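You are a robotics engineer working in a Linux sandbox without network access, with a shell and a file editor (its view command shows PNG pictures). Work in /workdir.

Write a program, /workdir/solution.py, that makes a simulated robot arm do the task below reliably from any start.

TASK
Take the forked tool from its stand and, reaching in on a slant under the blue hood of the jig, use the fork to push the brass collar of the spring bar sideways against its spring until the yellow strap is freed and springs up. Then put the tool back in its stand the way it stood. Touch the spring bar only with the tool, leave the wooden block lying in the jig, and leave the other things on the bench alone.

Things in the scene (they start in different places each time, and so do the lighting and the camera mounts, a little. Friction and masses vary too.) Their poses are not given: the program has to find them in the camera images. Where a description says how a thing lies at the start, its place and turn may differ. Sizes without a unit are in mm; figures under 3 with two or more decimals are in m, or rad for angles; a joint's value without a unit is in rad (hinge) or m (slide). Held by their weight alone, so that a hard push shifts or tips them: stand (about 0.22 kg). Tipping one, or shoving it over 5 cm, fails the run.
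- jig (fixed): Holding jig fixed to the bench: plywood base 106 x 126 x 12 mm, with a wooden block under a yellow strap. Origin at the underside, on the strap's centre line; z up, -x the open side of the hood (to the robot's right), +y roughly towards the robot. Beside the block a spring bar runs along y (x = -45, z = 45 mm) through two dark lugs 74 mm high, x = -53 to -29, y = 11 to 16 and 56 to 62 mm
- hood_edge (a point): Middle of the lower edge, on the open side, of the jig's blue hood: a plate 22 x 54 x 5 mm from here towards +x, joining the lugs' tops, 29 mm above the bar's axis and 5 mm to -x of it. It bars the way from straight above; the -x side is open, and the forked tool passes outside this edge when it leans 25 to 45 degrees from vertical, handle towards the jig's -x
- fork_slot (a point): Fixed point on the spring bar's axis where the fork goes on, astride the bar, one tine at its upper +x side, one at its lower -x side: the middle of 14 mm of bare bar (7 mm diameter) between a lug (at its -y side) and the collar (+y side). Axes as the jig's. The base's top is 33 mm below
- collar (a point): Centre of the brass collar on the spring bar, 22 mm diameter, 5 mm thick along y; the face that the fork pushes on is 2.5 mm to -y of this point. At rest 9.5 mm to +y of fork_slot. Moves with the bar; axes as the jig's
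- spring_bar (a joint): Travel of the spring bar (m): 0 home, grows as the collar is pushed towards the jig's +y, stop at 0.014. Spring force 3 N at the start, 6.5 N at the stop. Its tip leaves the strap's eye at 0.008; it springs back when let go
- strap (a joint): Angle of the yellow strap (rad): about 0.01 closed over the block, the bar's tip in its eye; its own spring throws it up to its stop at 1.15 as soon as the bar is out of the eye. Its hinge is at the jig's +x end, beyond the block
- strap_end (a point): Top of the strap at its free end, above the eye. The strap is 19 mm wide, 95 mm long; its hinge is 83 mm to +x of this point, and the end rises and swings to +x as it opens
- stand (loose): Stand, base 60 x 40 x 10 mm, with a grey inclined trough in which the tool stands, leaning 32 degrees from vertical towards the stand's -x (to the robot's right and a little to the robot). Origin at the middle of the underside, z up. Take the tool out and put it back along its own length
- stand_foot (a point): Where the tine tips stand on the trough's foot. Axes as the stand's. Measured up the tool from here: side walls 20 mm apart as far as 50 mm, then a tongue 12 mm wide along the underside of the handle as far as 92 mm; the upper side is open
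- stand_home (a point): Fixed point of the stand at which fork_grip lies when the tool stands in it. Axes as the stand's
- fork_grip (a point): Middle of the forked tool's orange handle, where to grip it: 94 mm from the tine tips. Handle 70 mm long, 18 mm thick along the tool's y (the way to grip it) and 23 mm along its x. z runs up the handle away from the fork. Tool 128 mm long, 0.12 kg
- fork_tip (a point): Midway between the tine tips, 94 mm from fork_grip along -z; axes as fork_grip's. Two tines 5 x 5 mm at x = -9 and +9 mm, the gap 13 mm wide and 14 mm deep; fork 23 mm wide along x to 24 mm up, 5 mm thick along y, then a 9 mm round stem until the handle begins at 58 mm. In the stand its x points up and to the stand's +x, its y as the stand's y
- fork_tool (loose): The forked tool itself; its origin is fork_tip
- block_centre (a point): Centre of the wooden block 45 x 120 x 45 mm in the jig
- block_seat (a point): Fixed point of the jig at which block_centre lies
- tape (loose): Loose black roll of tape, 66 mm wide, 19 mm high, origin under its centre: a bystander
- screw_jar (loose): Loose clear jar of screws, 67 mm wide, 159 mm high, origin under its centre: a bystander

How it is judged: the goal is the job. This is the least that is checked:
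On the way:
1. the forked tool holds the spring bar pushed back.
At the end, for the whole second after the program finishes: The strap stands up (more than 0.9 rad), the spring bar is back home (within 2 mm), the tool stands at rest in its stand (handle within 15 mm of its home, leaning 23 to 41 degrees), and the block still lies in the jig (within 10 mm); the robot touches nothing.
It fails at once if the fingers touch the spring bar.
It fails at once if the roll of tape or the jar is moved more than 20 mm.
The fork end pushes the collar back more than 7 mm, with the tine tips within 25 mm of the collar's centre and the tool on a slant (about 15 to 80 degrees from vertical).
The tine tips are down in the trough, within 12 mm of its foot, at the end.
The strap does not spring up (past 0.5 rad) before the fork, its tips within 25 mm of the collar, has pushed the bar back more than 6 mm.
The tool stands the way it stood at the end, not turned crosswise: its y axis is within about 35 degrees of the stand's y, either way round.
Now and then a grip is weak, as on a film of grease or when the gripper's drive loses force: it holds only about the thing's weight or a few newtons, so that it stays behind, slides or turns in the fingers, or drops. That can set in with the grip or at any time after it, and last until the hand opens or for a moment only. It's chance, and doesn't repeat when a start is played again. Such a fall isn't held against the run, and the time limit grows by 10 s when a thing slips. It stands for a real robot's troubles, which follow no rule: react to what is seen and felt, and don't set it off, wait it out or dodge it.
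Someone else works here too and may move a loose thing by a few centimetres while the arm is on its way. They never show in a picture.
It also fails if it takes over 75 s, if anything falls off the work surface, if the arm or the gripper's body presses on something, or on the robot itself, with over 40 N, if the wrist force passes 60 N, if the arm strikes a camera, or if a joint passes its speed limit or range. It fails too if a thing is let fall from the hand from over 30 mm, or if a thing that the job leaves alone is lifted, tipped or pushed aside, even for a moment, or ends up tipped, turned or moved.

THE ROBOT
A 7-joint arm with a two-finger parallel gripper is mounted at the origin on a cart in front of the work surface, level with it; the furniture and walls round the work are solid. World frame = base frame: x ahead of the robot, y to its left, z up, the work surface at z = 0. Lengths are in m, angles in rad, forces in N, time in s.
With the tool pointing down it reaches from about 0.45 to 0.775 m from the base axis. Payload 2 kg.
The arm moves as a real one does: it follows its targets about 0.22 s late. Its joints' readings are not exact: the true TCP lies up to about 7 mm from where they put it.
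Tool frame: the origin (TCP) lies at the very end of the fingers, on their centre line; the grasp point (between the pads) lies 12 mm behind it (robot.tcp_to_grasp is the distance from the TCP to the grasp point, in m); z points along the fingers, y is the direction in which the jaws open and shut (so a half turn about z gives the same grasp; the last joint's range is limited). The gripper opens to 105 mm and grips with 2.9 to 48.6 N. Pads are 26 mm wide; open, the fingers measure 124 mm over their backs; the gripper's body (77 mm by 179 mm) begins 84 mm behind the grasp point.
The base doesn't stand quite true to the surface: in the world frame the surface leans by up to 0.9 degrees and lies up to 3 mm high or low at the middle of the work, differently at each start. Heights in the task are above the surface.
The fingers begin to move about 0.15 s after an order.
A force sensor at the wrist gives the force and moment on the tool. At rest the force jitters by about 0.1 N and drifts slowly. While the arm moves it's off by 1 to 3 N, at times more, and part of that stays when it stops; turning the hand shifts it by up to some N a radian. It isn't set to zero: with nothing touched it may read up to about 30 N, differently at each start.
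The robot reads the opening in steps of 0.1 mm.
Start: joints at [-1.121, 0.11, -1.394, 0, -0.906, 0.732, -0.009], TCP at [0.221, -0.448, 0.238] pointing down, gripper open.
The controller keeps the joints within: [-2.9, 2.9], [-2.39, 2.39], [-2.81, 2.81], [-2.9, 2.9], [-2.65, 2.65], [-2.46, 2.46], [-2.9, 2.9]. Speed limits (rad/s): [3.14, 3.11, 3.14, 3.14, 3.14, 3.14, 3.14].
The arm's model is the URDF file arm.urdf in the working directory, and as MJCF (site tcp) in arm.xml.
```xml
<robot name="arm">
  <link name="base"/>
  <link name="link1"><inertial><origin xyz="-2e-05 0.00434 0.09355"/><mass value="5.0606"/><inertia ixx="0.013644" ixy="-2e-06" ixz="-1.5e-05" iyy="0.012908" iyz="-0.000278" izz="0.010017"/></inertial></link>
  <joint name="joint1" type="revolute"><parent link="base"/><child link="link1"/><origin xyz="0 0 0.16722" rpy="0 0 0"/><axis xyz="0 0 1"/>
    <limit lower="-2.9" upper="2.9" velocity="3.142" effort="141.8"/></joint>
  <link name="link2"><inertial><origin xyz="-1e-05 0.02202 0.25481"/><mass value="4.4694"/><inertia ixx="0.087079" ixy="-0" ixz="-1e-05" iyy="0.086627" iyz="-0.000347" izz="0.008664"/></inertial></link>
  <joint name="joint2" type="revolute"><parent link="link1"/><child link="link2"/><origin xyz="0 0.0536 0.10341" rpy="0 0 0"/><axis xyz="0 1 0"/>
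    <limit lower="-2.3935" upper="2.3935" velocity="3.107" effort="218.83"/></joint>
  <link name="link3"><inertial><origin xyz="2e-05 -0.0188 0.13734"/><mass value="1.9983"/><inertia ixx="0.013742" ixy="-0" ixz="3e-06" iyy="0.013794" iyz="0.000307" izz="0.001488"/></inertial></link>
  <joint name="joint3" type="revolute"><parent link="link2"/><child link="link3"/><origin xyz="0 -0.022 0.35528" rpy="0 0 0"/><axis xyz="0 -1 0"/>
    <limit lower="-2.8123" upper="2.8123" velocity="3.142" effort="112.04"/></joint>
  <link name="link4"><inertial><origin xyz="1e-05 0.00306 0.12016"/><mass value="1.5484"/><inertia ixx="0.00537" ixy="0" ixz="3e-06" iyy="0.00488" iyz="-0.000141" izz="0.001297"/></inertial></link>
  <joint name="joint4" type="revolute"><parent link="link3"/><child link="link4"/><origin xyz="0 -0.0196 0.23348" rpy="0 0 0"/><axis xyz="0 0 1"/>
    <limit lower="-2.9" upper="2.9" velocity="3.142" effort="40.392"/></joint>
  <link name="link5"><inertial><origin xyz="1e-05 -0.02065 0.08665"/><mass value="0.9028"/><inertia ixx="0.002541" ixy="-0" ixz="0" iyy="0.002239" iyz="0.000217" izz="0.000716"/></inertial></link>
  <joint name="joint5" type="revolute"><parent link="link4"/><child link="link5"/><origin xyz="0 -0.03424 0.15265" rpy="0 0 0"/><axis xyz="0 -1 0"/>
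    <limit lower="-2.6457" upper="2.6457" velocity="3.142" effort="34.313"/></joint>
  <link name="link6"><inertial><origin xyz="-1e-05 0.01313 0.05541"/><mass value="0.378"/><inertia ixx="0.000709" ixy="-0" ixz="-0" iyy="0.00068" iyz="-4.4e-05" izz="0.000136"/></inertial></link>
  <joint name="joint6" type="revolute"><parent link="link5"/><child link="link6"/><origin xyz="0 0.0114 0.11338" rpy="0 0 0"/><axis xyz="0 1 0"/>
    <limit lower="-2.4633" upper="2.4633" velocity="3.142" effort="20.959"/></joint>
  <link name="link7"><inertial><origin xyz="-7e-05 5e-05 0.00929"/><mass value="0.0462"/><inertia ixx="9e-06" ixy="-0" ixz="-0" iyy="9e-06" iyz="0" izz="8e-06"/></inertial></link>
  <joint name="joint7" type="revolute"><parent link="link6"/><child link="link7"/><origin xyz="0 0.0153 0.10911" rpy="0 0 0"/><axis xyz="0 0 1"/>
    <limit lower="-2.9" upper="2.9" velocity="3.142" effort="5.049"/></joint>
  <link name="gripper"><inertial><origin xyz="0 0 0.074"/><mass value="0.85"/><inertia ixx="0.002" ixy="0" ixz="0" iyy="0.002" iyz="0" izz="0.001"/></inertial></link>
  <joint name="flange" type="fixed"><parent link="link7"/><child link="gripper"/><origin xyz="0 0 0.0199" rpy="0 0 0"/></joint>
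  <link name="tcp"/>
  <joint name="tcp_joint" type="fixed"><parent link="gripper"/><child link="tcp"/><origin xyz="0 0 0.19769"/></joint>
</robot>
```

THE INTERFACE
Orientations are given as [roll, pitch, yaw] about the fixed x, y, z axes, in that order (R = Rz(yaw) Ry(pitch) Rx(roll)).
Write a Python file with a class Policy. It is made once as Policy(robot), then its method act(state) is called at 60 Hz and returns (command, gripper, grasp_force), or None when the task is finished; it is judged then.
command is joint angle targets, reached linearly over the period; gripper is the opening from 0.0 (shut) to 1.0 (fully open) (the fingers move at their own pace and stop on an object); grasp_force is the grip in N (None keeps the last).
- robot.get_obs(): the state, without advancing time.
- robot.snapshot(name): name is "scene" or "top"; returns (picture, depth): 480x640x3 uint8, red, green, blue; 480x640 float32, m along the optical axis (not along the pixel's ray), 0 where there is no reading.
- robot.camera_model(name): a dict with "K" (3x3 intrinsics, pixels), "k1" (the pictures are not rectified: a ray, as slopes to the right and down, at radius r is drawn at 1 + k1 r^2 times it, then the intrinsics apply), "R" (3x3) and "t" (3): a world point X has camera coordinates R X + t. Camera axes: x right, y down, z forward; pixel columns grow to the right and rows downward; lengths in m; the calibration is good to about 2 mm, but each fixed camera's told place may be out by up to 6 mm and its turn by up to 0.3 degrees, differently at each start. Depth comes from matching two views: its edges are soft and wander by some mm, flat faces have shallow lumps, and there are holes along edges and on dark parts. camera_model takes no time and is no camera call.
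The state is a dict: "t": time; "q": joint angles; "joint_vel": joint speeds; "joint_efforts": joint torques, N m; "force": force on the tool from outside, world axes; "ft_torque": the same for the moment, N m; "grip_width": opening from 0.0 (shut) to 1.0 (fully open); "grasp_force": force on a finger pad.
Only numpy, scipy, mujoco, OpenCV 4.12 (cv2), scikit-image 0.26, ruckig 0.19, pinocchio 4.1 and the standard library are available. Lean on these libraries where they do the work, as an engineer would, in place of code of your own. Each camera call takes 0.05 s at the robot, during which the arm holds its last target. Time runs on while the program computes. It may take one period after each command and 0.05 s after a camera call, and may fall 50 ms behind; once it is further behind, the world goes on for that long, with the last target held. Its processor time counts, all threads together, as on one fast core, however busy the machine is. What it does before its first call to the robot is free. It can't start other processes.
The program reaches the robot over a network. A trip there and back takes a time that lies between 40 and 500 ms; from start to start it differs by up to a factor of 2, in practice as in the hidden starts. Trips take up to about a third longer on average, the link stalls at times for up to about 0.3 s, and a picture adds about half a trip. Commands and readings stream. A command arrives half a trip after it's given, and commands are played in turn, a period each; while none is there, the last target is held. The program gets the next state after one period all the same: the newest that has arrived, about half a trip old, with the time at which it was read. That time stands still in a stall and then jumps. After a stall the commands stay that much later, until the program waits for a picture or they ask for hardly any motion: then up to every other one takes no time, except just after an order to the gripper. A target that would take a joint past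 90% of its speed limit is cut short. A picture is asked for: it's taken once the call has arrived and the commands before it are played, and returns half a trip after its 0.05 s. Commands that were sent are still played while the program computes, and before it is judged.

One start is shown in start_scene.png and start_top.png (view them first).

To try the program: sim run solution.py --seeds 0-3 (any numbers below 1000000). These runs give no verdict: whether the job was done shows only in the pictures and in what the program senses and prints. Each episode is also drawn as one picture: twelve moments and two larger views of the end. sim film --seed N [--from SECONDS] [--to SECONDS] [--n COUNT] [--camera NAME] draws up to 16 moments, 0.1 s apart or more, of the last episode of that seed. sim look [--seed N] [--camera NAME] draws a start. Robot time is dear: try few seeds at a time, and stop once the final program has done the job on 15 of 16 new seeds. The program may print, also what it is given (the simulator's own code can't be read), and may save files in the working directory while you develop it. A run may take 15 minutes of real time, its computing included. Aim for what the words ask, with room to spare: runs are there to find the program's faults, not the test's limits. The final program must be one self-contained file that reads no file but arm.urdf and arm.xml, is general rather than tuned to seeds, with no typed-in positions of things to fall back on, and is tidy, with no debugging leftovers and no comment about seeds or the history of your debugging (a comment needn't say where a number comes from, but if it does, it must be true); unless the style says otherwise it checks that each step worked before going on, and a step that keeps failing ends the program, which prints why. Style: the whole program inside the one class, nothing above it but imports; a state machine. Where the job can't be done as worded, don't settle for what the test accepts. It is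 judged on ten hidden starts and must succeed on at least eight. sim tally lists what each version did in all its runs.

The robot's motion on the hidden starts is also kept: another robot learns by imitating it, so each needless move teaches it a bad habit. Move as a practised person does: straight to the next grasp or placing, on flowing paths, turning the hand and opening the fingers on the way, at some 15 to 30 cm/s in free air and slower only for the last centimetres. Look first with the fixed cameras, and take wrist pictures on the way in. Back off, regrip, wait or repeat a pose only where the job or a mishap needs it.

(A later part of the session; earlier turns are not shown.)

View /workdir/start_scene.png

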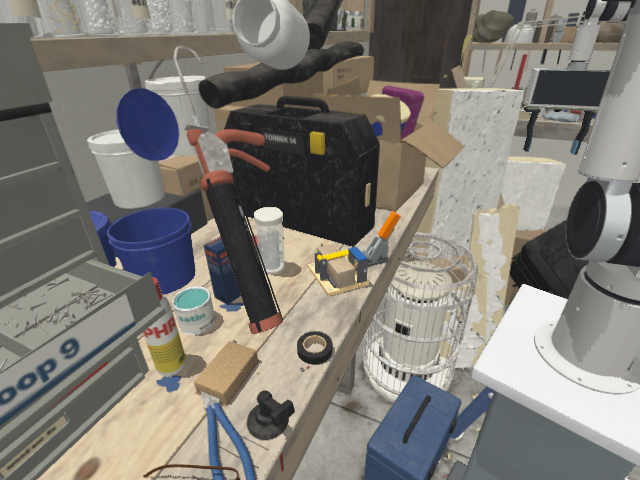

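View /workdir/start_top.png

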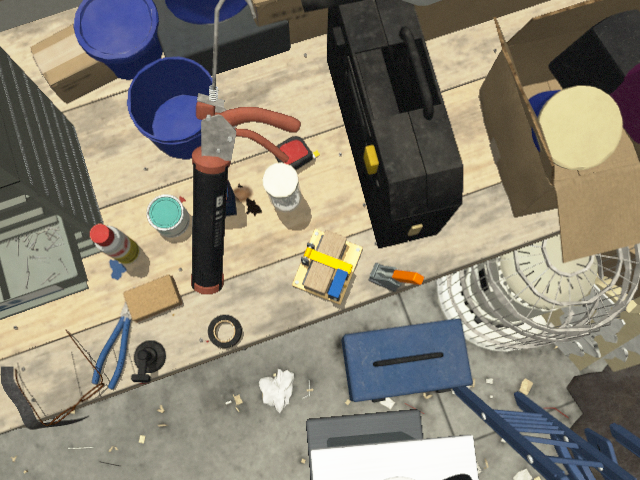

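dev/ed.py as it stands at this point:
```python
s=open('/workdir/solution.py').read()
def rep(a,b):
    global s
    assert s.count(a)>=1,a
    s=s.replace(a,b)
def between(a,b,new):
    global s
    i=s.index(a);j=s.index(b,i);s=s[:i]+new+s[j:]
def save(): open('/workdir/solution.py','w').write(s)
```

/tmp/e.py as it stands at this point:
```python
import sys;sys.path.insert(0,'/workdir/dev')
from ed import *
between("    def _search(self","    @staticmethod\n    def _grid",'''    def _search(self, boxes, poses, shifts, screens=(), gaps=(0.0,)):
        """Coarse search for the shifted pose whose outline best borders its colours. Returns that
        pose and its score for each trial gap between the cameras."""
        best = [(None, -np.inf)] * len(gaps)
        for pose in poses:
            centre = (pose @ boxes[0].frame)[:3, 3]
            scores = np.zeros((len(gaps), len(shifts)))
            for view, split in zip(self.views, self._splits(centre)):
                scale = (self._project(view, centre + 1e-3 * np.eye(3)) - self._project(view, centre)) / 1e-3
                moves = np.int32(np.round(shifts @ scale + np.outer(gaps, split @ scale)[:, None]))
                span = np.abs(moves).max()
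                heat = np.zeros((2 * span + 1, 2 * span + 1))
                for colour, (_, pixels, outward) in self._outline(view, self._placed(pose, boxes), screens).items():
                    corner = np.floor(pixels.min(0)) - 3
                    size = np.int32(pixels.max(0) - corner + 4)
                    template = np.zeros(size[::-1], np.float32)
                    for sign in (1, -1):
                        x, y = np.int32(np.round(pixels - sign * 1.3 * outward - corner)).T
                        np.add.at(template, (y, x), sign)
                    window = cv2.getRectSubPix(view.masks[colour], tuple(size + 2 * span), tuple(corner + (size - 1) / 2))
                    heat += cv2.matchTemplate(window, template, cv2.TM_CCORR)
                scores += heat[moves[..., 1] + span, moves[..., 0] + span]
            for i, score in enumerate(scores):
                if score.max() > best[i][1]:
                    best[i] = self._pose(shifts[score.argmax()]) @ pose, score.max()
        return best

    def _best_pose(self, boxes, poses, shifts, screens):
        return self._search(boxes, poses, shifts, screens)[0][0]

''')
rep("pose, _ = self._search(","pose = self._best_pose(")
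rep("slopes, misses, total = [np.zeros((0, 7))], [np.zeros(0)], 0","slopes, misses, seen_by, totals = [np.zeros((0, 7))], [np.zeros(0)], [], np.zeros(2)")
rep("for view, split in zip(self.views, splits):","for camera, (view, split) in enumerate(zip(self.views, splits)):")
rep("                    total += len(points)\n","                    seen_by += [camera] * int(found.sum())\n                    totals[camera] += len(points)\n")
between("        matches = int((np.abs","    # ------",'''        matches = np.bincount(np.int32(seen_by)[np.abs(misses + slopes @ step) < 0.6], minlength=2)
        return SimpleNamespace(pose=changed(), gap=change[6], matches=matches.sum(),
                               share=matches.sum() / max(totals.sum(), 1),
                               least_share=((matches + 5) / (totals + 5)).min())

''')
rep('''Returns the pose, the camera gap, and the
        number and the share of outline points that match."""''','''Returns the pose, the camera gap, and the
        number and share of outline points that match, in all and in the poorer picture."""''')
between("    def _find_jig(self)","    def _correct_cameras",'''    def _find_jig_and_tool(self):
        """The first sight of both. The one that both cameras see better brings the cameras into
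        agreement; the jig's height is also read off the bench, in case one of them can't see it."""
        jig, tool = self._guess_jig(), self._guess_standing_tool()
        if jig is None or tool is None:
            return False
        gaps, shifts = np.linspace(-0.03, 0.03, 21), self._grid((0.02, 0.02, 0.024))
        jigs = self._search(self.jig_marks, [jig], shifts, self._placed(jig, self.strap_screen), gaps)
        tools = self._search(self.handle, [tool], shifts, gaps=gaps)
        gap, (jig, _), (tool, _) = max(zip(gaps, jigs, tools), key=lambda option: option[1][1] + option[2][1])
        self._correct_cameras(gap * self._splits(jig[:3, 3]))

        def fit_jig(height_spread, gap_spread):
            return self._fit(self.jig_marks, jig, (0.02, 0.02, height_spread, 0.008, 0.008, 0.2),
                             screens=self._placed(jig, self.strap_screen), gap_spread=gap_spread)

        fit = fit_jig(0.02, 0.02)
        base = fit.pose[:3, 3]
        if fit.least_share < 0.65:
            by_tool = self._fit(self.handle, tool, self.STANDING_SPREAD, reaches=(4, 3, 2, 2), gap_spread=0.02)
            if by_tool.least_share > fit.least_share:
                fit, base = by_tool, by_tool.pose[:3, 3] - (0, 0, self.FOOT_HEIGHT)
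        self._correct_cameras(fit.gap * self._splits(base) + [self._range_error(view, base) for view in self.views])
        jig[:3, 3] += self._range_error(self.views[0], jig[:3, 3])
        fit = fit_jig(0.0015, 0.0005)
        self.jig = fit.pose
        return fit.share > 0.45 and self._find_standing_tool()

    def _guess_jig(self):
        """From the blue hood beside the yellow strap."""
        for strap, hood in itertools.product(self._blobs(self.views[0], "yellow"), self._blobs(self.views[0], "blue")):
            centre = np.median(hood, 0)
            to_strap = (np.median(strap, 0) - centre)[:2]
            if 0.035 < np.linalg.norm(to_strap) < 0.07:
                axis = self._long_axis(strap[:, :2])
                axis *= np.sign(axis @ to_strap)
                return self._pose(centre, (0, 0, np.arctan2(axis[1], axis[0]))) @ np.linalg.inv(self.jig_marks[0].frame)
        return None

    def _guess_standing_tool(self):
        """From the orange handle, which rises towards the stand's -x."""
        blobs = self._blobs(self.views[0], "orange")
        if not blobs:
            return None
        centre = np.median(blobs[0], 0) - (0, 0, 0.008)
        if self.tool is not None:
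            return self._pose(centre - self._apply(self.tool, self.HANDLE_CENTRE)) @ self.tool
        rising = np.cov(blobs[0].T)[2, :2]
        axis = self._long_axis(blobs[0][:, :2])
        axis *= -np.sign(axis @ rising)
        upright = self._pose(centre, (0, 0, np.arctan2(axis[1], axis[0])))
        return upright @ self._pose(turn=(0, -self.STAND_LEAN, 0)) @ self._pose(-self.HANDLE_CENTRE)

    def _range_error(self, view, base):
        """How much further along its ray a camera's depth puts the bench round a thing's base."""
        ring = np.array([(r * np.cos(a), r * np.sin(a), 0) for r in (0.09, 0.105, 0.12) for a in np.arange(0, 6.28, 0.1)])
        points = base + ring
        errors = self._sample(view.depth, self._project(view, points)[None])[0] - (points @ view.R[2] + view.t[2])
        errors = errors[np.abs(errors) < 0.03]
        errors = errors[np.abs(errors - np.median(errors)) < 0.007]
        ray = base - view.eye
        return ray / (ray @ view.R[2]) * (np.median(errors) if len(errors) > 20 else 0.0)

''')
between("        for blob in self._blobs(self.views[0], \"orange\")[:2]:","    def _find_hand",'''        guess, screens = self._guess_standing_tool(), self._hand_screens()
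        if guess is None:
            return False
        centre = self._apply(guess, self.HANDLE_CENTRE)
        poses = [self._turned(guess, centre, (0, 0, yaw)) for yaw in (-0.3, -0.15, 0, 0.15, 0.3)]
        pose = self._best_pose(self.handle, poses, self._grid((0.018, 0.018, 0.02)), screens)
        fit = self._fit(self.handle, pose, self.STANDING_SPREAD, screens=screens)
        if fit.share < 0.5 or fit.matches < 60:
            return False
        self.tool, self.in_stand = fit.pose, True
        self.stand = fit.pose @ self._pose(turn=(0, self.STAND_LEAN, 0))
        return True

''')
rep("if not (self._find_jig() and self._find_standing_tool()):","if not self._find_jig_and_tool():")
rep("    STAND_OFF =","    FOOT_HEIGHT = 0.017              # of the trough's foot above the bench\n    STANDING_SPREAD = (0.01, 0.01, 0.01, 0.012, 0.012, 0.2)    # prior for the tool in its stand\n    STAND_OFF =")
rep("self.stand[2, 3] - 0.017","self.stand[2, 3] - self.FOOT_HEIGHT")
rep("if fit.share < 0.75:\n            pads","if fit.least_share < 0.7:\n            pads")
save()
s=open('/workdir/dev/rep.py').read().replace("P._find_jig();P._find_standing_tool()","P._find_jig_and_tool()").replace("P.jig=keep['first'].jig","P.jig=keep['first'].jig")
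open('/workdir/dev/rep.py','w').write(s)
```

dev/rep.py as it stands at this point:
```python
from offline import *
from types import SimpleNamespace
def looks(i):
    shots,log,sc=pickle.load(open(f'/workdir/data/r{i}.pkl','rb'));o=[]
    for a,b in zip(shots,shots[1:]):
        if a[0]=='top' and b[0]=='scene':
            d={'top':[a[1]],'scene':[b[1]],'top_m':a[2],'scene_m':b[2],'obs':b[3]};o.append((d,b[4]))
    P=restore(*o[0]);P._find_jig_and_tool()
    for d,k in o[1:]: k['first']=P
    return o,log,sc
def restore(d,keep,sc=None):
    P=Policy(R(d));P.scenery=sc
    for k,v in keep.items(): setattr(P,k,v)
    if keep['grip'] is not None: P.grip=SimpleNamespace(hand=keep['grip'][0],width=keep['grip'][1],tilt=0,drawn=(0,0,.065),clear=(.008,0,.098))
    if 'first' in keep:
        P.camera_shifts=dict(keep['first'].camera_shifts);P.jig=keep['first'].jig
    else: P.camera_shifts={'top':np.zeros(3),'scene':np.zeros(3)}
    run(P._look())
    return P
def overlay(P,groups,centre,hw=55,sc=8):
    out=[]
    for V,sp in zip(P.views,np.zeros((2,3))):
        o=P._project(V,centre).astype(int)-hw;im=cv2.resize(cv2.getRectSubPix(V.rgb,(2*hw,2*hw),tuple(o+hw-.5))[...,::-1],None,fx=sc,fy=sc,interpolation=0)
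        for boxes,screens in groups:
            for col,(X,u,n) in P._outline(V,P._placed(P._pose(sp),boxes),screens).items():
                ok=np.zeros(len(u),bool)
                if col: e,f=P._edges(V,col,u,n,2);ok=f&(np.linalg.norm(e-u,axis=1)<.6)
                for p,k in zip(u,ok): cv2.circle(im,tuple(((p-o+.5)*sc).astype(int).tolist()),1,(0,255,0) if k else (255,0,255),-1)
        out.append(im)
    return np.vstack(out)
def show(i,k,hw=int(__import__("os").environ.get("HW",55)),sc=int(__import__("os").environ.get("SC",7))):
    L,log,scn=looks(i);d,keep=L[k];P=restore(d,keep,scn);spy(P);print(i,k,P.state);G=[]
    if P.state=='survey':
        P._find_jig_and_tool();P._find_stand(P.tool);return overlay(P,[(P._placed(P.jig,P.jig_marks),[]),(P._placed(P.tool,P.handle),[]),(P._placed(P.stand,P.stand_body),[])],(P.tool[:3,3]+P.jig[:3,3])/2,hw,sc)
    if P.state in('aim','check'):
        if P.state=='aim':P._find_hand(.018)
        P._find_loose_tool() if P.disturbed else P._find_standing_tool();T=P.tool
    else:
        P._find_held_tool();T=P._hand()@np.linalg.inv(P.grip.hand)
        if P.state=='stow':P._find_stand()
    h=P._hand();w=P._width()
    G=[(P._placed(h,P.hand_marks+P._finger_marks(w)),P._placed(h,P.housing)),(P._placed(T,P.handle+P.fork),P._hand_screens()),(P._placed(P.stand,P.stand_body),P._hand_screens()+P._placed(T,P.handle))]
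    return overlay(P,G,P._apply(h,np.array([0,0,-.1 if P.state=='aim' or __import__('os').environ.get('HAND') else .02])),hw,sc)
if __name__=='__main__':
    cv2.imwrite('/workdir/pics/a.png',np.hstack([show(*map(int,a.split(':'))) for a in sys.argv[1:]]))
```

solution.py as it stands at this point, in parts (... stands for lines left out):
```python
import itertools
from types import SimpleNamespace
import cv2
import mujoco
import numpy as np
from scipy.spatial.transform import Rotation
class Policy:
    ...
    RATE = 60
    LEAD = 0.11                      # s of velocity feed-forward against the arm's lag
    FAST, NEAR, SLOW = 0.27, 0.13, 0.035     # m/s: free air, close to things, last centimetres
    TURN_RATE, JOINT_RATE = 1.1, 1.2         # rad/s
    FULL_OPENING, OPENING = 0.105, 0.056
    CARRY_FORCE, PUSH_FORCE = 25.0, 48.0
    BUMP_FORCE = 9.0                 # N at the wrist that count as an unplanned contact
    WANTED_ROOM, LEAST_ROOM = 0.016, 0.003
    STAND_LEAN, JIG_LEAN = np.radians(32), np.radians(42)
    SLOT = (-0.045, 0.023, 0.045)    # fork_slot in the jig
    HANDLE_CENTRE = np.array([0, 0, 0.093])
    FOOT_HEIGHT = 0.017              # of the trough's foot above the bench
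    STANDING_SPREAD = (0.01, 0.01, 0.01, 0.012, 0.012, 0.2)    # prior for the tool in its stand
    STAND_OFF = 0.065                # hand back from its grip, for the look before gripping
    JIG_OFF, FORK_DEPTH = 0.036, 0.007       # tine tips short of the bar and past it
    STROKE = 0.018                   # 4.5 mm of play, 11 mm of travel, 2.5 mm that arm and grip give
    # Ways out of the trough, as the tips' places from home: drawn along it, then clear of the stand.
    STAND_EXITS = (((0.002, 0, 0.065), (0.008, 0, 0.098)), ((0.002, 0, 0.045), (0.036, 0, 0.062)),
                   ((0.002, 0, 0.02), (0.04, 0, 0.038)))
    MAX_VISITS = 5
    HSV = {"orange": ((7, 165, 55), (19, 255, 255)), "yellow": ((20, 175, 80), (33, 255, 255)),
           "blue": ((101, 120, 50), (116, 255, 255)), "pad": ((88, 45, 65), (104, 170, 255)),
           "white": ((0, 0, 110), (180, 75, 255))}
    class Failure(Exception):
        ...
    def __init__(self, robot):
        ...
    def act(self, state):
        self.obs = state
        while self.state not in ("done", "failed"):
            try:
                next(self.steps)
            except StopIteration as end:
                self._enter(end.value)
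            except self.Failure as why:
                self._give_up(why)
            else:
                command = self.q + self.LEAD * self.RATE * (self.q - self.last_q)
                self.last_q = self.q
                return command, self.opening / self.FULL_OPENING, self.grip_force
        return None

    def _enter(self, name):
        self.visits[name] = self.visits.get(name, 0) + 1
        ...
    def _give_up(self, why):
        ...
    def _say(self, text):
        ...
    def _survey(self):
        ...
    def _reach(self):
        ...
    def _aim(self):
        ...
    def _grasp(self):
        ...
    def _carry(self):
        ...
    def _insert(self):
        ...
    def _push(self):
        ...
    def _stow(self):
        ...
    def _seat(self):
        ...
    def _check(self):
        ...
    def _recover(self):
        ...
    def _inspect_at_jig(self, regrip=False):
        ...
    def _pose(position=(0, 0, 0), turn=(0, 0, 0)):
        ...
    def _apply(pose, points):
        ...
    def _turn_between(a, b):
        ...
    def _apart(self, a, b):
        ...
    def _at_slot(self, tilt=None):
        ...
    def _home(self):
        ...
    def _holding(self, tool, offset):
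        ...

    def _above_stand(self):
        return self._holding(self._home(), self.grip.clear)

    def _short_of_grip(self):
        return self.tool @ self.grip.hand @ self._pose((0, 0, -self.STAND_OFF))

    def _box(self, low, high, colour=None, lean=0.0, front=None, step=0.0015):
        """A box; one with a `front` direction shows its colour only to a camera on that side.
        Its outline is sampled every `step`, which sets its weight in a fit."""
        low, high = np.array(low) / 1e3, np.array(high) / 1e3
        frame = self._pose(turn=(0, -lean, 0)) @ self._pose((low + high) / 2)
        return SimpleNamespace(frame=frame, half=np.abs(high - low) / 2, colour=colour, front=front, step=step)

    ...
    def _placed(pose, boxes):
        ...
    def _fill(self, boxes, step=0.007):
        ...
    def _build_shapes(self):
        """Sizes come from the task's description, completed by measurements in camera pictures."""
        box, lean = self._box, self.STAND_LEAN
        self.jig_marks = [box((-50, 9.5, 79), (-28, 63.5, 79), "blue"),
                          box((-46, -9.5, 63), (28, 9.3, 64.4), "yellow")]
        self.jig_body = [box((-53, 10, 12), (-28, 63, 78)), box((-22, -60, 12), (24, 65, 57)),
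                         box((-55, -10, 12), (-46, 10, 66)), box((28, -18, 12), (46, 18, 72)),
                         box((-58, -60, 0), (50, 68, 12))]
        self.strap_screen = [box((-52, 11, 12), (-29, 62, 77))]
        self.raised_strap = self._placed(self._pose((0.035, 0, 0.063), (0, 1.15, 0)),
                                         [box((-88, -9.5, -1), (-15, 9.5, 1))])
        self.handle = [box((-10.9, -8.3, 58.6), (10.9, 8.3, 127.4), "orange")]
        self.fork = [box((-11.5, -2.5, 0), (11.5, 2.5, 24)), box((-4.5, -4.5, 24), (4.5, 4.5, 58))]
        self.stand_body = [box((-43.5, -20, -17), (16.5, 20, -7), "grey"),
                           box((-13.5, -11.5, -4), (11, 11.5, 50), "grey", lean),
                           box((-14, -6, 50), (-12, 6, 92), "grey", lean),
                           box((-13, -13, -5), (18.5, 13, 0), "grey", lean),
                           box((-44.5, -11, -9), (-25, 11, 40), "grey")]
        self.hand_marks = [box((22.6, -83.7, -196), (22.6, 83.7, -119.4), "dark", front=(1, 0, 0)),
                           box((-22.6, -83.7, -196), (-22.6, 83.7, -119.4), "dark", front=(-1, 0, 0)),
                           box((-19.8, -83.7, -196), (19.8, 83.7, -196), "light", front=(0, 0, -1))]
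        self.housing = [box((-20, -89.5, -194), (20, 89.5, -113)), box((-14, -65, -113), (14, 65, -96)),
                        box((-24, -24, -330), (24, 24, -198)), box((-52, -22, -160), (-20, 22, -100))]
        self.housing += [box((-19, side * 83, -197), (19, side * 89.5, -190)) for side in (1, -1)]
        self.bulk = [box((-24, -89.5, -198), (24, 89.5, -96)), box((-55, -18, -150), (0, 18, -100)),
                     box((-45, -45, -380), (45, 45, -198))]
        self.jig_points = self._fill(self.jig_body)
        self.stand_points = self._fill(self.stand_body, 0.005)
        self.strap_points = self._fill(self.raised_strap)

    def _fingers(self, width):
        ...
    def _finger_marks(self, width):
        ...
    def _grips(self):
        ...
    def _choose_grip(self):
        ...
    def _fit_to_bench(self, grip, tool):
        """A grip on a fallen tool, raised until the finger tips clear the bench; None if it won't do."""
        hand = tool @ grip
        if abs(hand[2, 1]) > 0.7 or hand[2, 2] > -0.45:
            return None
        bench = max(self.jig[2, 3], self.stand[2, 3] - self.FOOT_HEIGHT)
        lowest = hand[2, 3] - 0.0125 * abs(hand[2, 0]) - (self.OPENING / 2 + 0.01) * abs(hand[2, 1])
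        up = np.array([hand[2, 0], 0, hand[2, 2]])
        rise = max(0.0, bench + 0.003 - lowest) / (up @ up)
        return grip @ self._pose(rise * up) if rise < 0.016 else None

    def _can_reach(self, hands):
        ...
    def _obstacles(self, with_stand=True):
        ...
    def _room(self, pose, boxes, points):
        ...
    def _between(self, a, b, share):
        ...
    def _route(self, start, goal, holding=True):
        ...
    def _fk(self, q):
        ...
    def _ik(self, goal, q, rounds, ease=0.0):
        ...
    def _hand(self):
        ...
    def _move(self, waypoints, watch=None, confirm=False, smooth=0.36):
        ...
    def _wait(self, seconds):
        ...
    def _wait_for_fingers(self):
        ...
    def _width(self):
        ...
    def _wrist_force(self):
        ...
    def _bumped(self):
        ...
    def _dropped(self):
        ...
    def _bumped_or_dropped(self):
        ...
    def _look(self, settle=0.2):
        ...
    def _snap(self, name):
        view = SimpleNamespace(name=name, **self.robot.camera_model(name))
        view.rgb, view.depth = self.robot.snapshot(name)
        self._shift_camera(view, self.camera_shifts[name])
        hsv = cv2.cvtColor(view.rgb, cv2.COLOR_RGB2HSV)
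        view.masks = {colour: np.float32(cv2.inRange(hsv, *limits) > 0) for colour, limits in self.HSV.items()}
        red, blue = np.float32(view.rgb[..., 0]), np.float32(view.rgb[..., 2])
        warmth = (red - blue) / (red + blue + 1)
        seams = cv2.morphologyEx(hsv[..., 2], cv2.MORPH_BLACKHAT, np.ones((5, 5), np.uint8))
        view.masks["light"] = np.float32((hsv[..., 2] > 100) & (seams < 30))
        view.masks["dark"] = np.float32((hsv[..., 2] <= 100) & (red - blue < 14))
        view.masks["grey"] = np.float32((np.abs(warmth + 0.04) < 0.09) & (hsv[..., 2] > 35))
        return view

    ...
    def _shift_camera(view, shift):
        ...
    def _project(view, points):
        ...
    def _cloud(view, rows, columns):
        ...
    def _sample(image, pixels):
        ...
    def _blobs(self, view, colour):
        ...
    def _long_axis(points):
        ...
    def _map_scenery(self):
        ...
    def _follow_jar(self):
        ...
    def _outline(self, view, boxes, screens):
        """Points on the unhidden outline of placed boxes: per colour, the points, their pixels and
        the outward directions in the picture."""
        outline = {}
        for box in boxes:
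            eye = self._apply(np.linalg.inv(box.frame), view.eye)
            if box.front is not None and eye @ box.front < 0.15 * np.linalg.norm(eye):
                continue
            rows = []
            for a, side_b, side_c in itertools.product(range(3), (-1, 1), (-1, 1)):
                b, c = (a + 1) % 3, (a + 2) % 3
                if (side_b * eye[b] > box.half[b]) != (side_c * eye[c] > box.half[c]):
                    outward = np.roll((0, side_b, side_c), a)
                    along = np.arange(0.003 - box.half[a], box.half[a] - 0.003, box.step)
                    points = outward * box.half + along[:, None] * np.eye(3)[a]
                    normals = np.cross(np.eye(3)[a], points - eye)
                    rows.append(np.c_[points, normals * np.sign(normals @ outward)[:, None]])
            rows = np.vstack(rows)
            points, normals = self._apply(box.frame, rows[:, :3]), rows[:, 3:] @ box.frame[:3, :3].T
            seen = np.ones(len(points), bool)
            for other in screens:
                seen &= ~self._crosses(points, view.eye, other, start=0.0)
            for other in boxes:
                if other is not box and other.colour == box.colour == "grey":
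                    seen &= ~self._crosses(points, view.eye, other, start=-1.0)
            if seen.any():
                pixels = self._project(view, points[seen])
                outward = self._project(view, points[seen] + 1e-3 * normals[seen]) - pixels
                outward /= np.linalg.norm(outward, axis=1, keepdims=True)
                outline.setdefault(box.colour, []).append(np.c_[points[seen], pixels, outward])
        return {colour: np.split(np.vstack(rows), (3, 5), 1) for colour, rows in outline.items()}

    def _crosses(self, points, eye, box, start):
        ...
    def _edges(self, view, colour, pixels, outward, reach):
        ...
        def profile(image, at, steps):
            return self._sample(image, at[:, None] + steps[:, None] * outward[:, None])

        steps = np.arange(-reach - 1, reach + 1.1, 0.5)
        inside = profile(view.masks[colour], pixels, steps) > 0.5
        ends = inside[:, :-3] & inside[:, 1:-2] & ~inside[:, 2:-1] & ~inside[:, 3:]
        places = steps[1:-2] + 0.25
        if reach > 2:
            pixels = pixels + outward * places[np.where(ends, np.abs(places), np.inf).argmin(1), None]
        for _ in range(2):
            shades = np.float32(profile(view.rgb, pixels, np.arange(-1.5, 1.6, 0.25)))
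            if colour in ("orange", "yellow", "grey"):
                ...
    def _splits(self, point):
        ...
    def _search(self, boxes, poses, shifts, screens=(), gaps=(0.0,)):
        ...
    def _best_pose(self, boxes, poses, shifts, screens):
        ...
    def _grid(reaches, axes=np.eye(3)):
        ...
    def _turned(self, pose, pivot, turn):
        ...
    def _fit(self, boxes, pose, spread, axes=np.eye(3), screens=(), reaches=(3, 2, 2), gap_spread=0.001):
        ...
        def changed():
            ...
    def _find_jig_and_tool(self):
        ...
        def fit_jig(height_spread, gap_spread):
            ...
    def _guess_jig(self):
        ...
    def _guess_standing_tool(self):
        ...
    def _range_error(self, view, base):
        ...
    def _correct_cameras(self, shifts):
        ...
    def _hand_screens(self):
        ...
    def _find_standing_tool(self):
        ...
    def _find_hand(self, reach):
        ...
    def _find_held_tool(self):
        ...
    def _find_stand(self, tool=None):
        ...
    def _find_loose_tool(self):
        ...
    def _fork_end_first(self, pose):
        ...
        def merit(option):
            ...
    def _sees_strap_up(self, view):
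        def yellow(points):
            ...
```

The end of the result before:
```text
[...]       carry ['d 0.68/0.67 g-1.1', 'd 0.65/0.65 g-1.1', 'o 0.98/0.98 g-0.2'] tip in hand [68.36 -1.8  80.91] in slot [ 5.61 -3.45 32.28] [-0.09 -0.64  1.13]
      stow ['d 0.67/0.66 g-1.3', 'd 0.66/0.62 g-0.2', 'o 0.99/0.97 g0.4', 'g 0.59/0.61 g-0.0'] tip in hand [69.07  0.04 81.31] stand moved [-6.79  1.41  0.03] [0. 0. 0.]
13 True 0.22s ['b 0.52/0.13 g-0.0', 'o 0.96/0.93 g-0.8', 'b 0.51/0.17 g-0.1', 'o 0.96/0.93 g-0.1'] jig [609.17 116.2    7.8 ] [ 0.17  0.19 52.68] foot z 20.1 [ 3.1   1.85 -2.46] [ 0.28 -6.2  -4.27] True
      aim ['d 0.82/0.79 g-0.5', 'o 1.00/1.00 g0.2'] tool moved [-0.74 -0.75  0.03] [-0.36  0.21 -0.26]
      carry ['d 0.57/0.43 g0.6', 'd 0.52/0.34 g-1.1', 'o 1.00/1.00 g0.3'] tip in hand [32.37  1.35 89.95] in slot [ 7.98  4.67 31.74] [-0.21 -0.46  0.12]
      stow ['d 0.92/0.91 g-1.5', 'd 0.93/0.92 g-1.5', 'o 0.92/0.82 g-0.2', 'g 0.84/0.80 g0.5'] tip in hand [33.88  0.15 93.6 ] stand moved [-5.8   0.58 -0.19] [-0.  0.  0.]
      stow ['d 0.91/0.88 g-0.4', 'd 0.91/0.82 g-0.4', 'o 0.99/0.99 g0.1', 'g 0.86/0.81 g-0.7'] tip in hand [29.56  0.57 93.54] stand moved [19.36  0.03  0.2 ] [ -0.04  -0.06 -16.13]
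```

```bash
cd /workdir; cat > /tmp/e.py <<'E'
import sys;sys.path.insert(0,'/workdir/dev')
from ed import *
rep("FOOT_HEIGHT = 0.017","FOOT_HEIGHT = 0.019")
rep("front=None, step=0.0015):","front=None, step=0.0015, radius=0.0):")
rep("which sets its weight in a fit.","which sets its weight in a fit, and grown by `radius`.")
rep("front=front, step=step)","front=front,\n                               step=step, radius=radius)")
rep('''                    rows.append(np.c_[points, normals * np.sign(normals @ outward)[:, None]])
''','''                    normals *= (np.sign(normals @ outward) / np.linalg.norm(normals, axis=1))[:, None]
                    rows.append(np.c_[points + box.radius * normals, normals])
''')
rep('''        self.stand_body =''','''        self.fork_marks = [box((-11.5, -2.5, 0), (11.5, 2.5, 24), "steel"),
                           box((0, 0, 24), (0, 0, 58), "steel", radius=0.0045)]
        self.stand_body =''')
rep('''        return view
''','''        view.masks["steel"] = view.masks["grey"] * (hsv[..., 2] > 70)
        return view
''')
rep('("orange", "yellow", "grey")','("orange", "yellow", "grey", "steel")')
rep('''            return None
        centred =''','''            return None
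        screens += self._placed(fit.pose, self.handle)
        fit = self._fit(self.handle + self.fork_marks, fit.pose, spread, axes, screens) if FORK else fit
        centred =''')
save()
E
cp solution.py /tmp/s.py; python3 /tmp/e.py; cat > dev/tip.py <<'E'
from rep import *
import solution,builtins
for i in map(int,sys.argv[1:]):
    L,log,sc=looks(i);ks=[k for k,l in enumerate(log) if l[3]=='push']
    if not ks: continue
    cand=[x for x in L if x[1]['state'] in('carry','insert') and x[0]['obs']['t']<log[ks[0]][0]['t']];d,k=cand[-1];P=restore(d,k,sc);P._say=lambda t:None
    seg=log[ks[0]:ks[0]+60];F=np.array([-l[5]@P.jig[:3,1] for l in seg]);F-=F[:20].mean();j=np.argmax((F>2)&(np.arange(len(F))>20));o=''
    a=(2-F[j-1])/(F[j]-F[j-1]);q=seg[j-1][0]['q']*(1-a)+a*seg[j][0]['q']
    for builtins.FORK in(0,1):
        P=restore(d,k,sc);P._find_hand(.018);P._find_held_tool();T=np.linalg.inv(P.jig)@P.hand_shift@P._fk(q)@P.hand_twist@np.linalg.inv(P.grip.hand)
        s=np.linalg.inv(P._at_slot())@P.jig@T;o+='  tip at touch %s'%(P._apply(s,np.array([0,0,.005]))*1e3)
    print(i,P.grip.width,o)
E
python3 dev/tip.py 1 2 3 4 6 7 8 9 10 11 12; sed -i 's/P._placed(T,P.handle+P.fork)/P._placed(T,P.handle+P.fork_marks)/; s/^def looks/import builtins;builtins.FORK=1\ndef looks/' dev/rep.py;  HW=45 SC=8 python3 dev/rep.py 9:0 7:2 10:0
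```

View /workdir/pics/a.png

```text
1 0.023   tip at touch [-3.08  2.03 -4.57]  tip at touch [-3.47  3.62 -4.06]
2 0.023   tip at touch [-1.98  2.34 -4.16]  tip at touch [-3.93  1.92 -5.62]
3 0.023   tip at touch [-0.09  4.81 -3.74]  tip at touch [-0.84  5.47 -3.05]
4 0.018   tip at touch [-0.67  4.04 -4.71]  tip at touch [-0.91  2.8  -4.33]
6 0.023   tip at touch [-0.73  2.99 -3.18]  tip at touch [-1.    3.65 -3.79]
7 0.023   tip at touch [-0.61  0.55 -2.29]  tip at touch [ 0.43  3.03 -2.58]
8 0.023   tip at touch [-1.7   1.88 -3.21]  tip at touch [-4.6   2.29 -2.3 ]
9 0.023   tip at touch [-4.76  0.77  1.11]  tip at touch [-8.74  1.43  0.68]
10 0.023   tip at touch [-1.27  1.67 -2.7 ]  tip at touch [-2.78  1.84 -2.14]
11 0.023   tip at touch [ 0.08  3.92 -3.54]  tip at touch [-1.34  3.45  6.32]
12 0.023   tip at touch [ 1.    1.88 -3.23]  tip at touch [-0.6   1.92 -3.5 ]
9 0 survey
     fit blue [573.57 202.73  -3.49] [ 0.1   0.18 76.2 ] gap 5.6 n 193 share 0.82  23ms
     fit blue [574.3  208.47  -3.05] [ 0.29  0.21 76.35] gap -0.6 n 270 share 0.75  20ms
     fit orange [475.34  96.43  15.82] [ -0.42 -31.9   62.07] gap -1.1 n 213 share 0.87  16ms
     fit grey [475.94  96.63  15.97] [-0.36  0.1  57.36] gap -0.1 n 177 share 0.72  55ms
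7 2 carry
     fit dark [492.27 -31.96 143.4 ] [137.4   10.91 142.19] gap 1.5 n 498 share 0.77  39ms
     fit orange [523.38  27.35  66.34] [ -1.5  -41.59  62.1 ] gap 1.4 n 129 share 0.95  19ms
     fit orange [521.6   29.5   66.81] [ -0.39 -41.56  62.11] gap 0.9 n 123 share 0.76  30ms
10 0 survey
     fit blue [482.17 214.01   1.27] [-0.06  0.11 68.68] gap -0.0 n 326 share 0.90  19ms
     fit blue [482.18 214.03   1.24] [-0.05  0.1  68.69] gap 0.0 n 326 share 0.90  20ms
     fit orange [582.42 111.9   22.87] [ -0.72 -31.72  67.48] gap -0.0 n 195 share 0.80  16ms
     fit grey [582.82 111.3   22.86] [-0.61  0.28 67.22] gap -0.1 n 184 share 0.91  61ms
```

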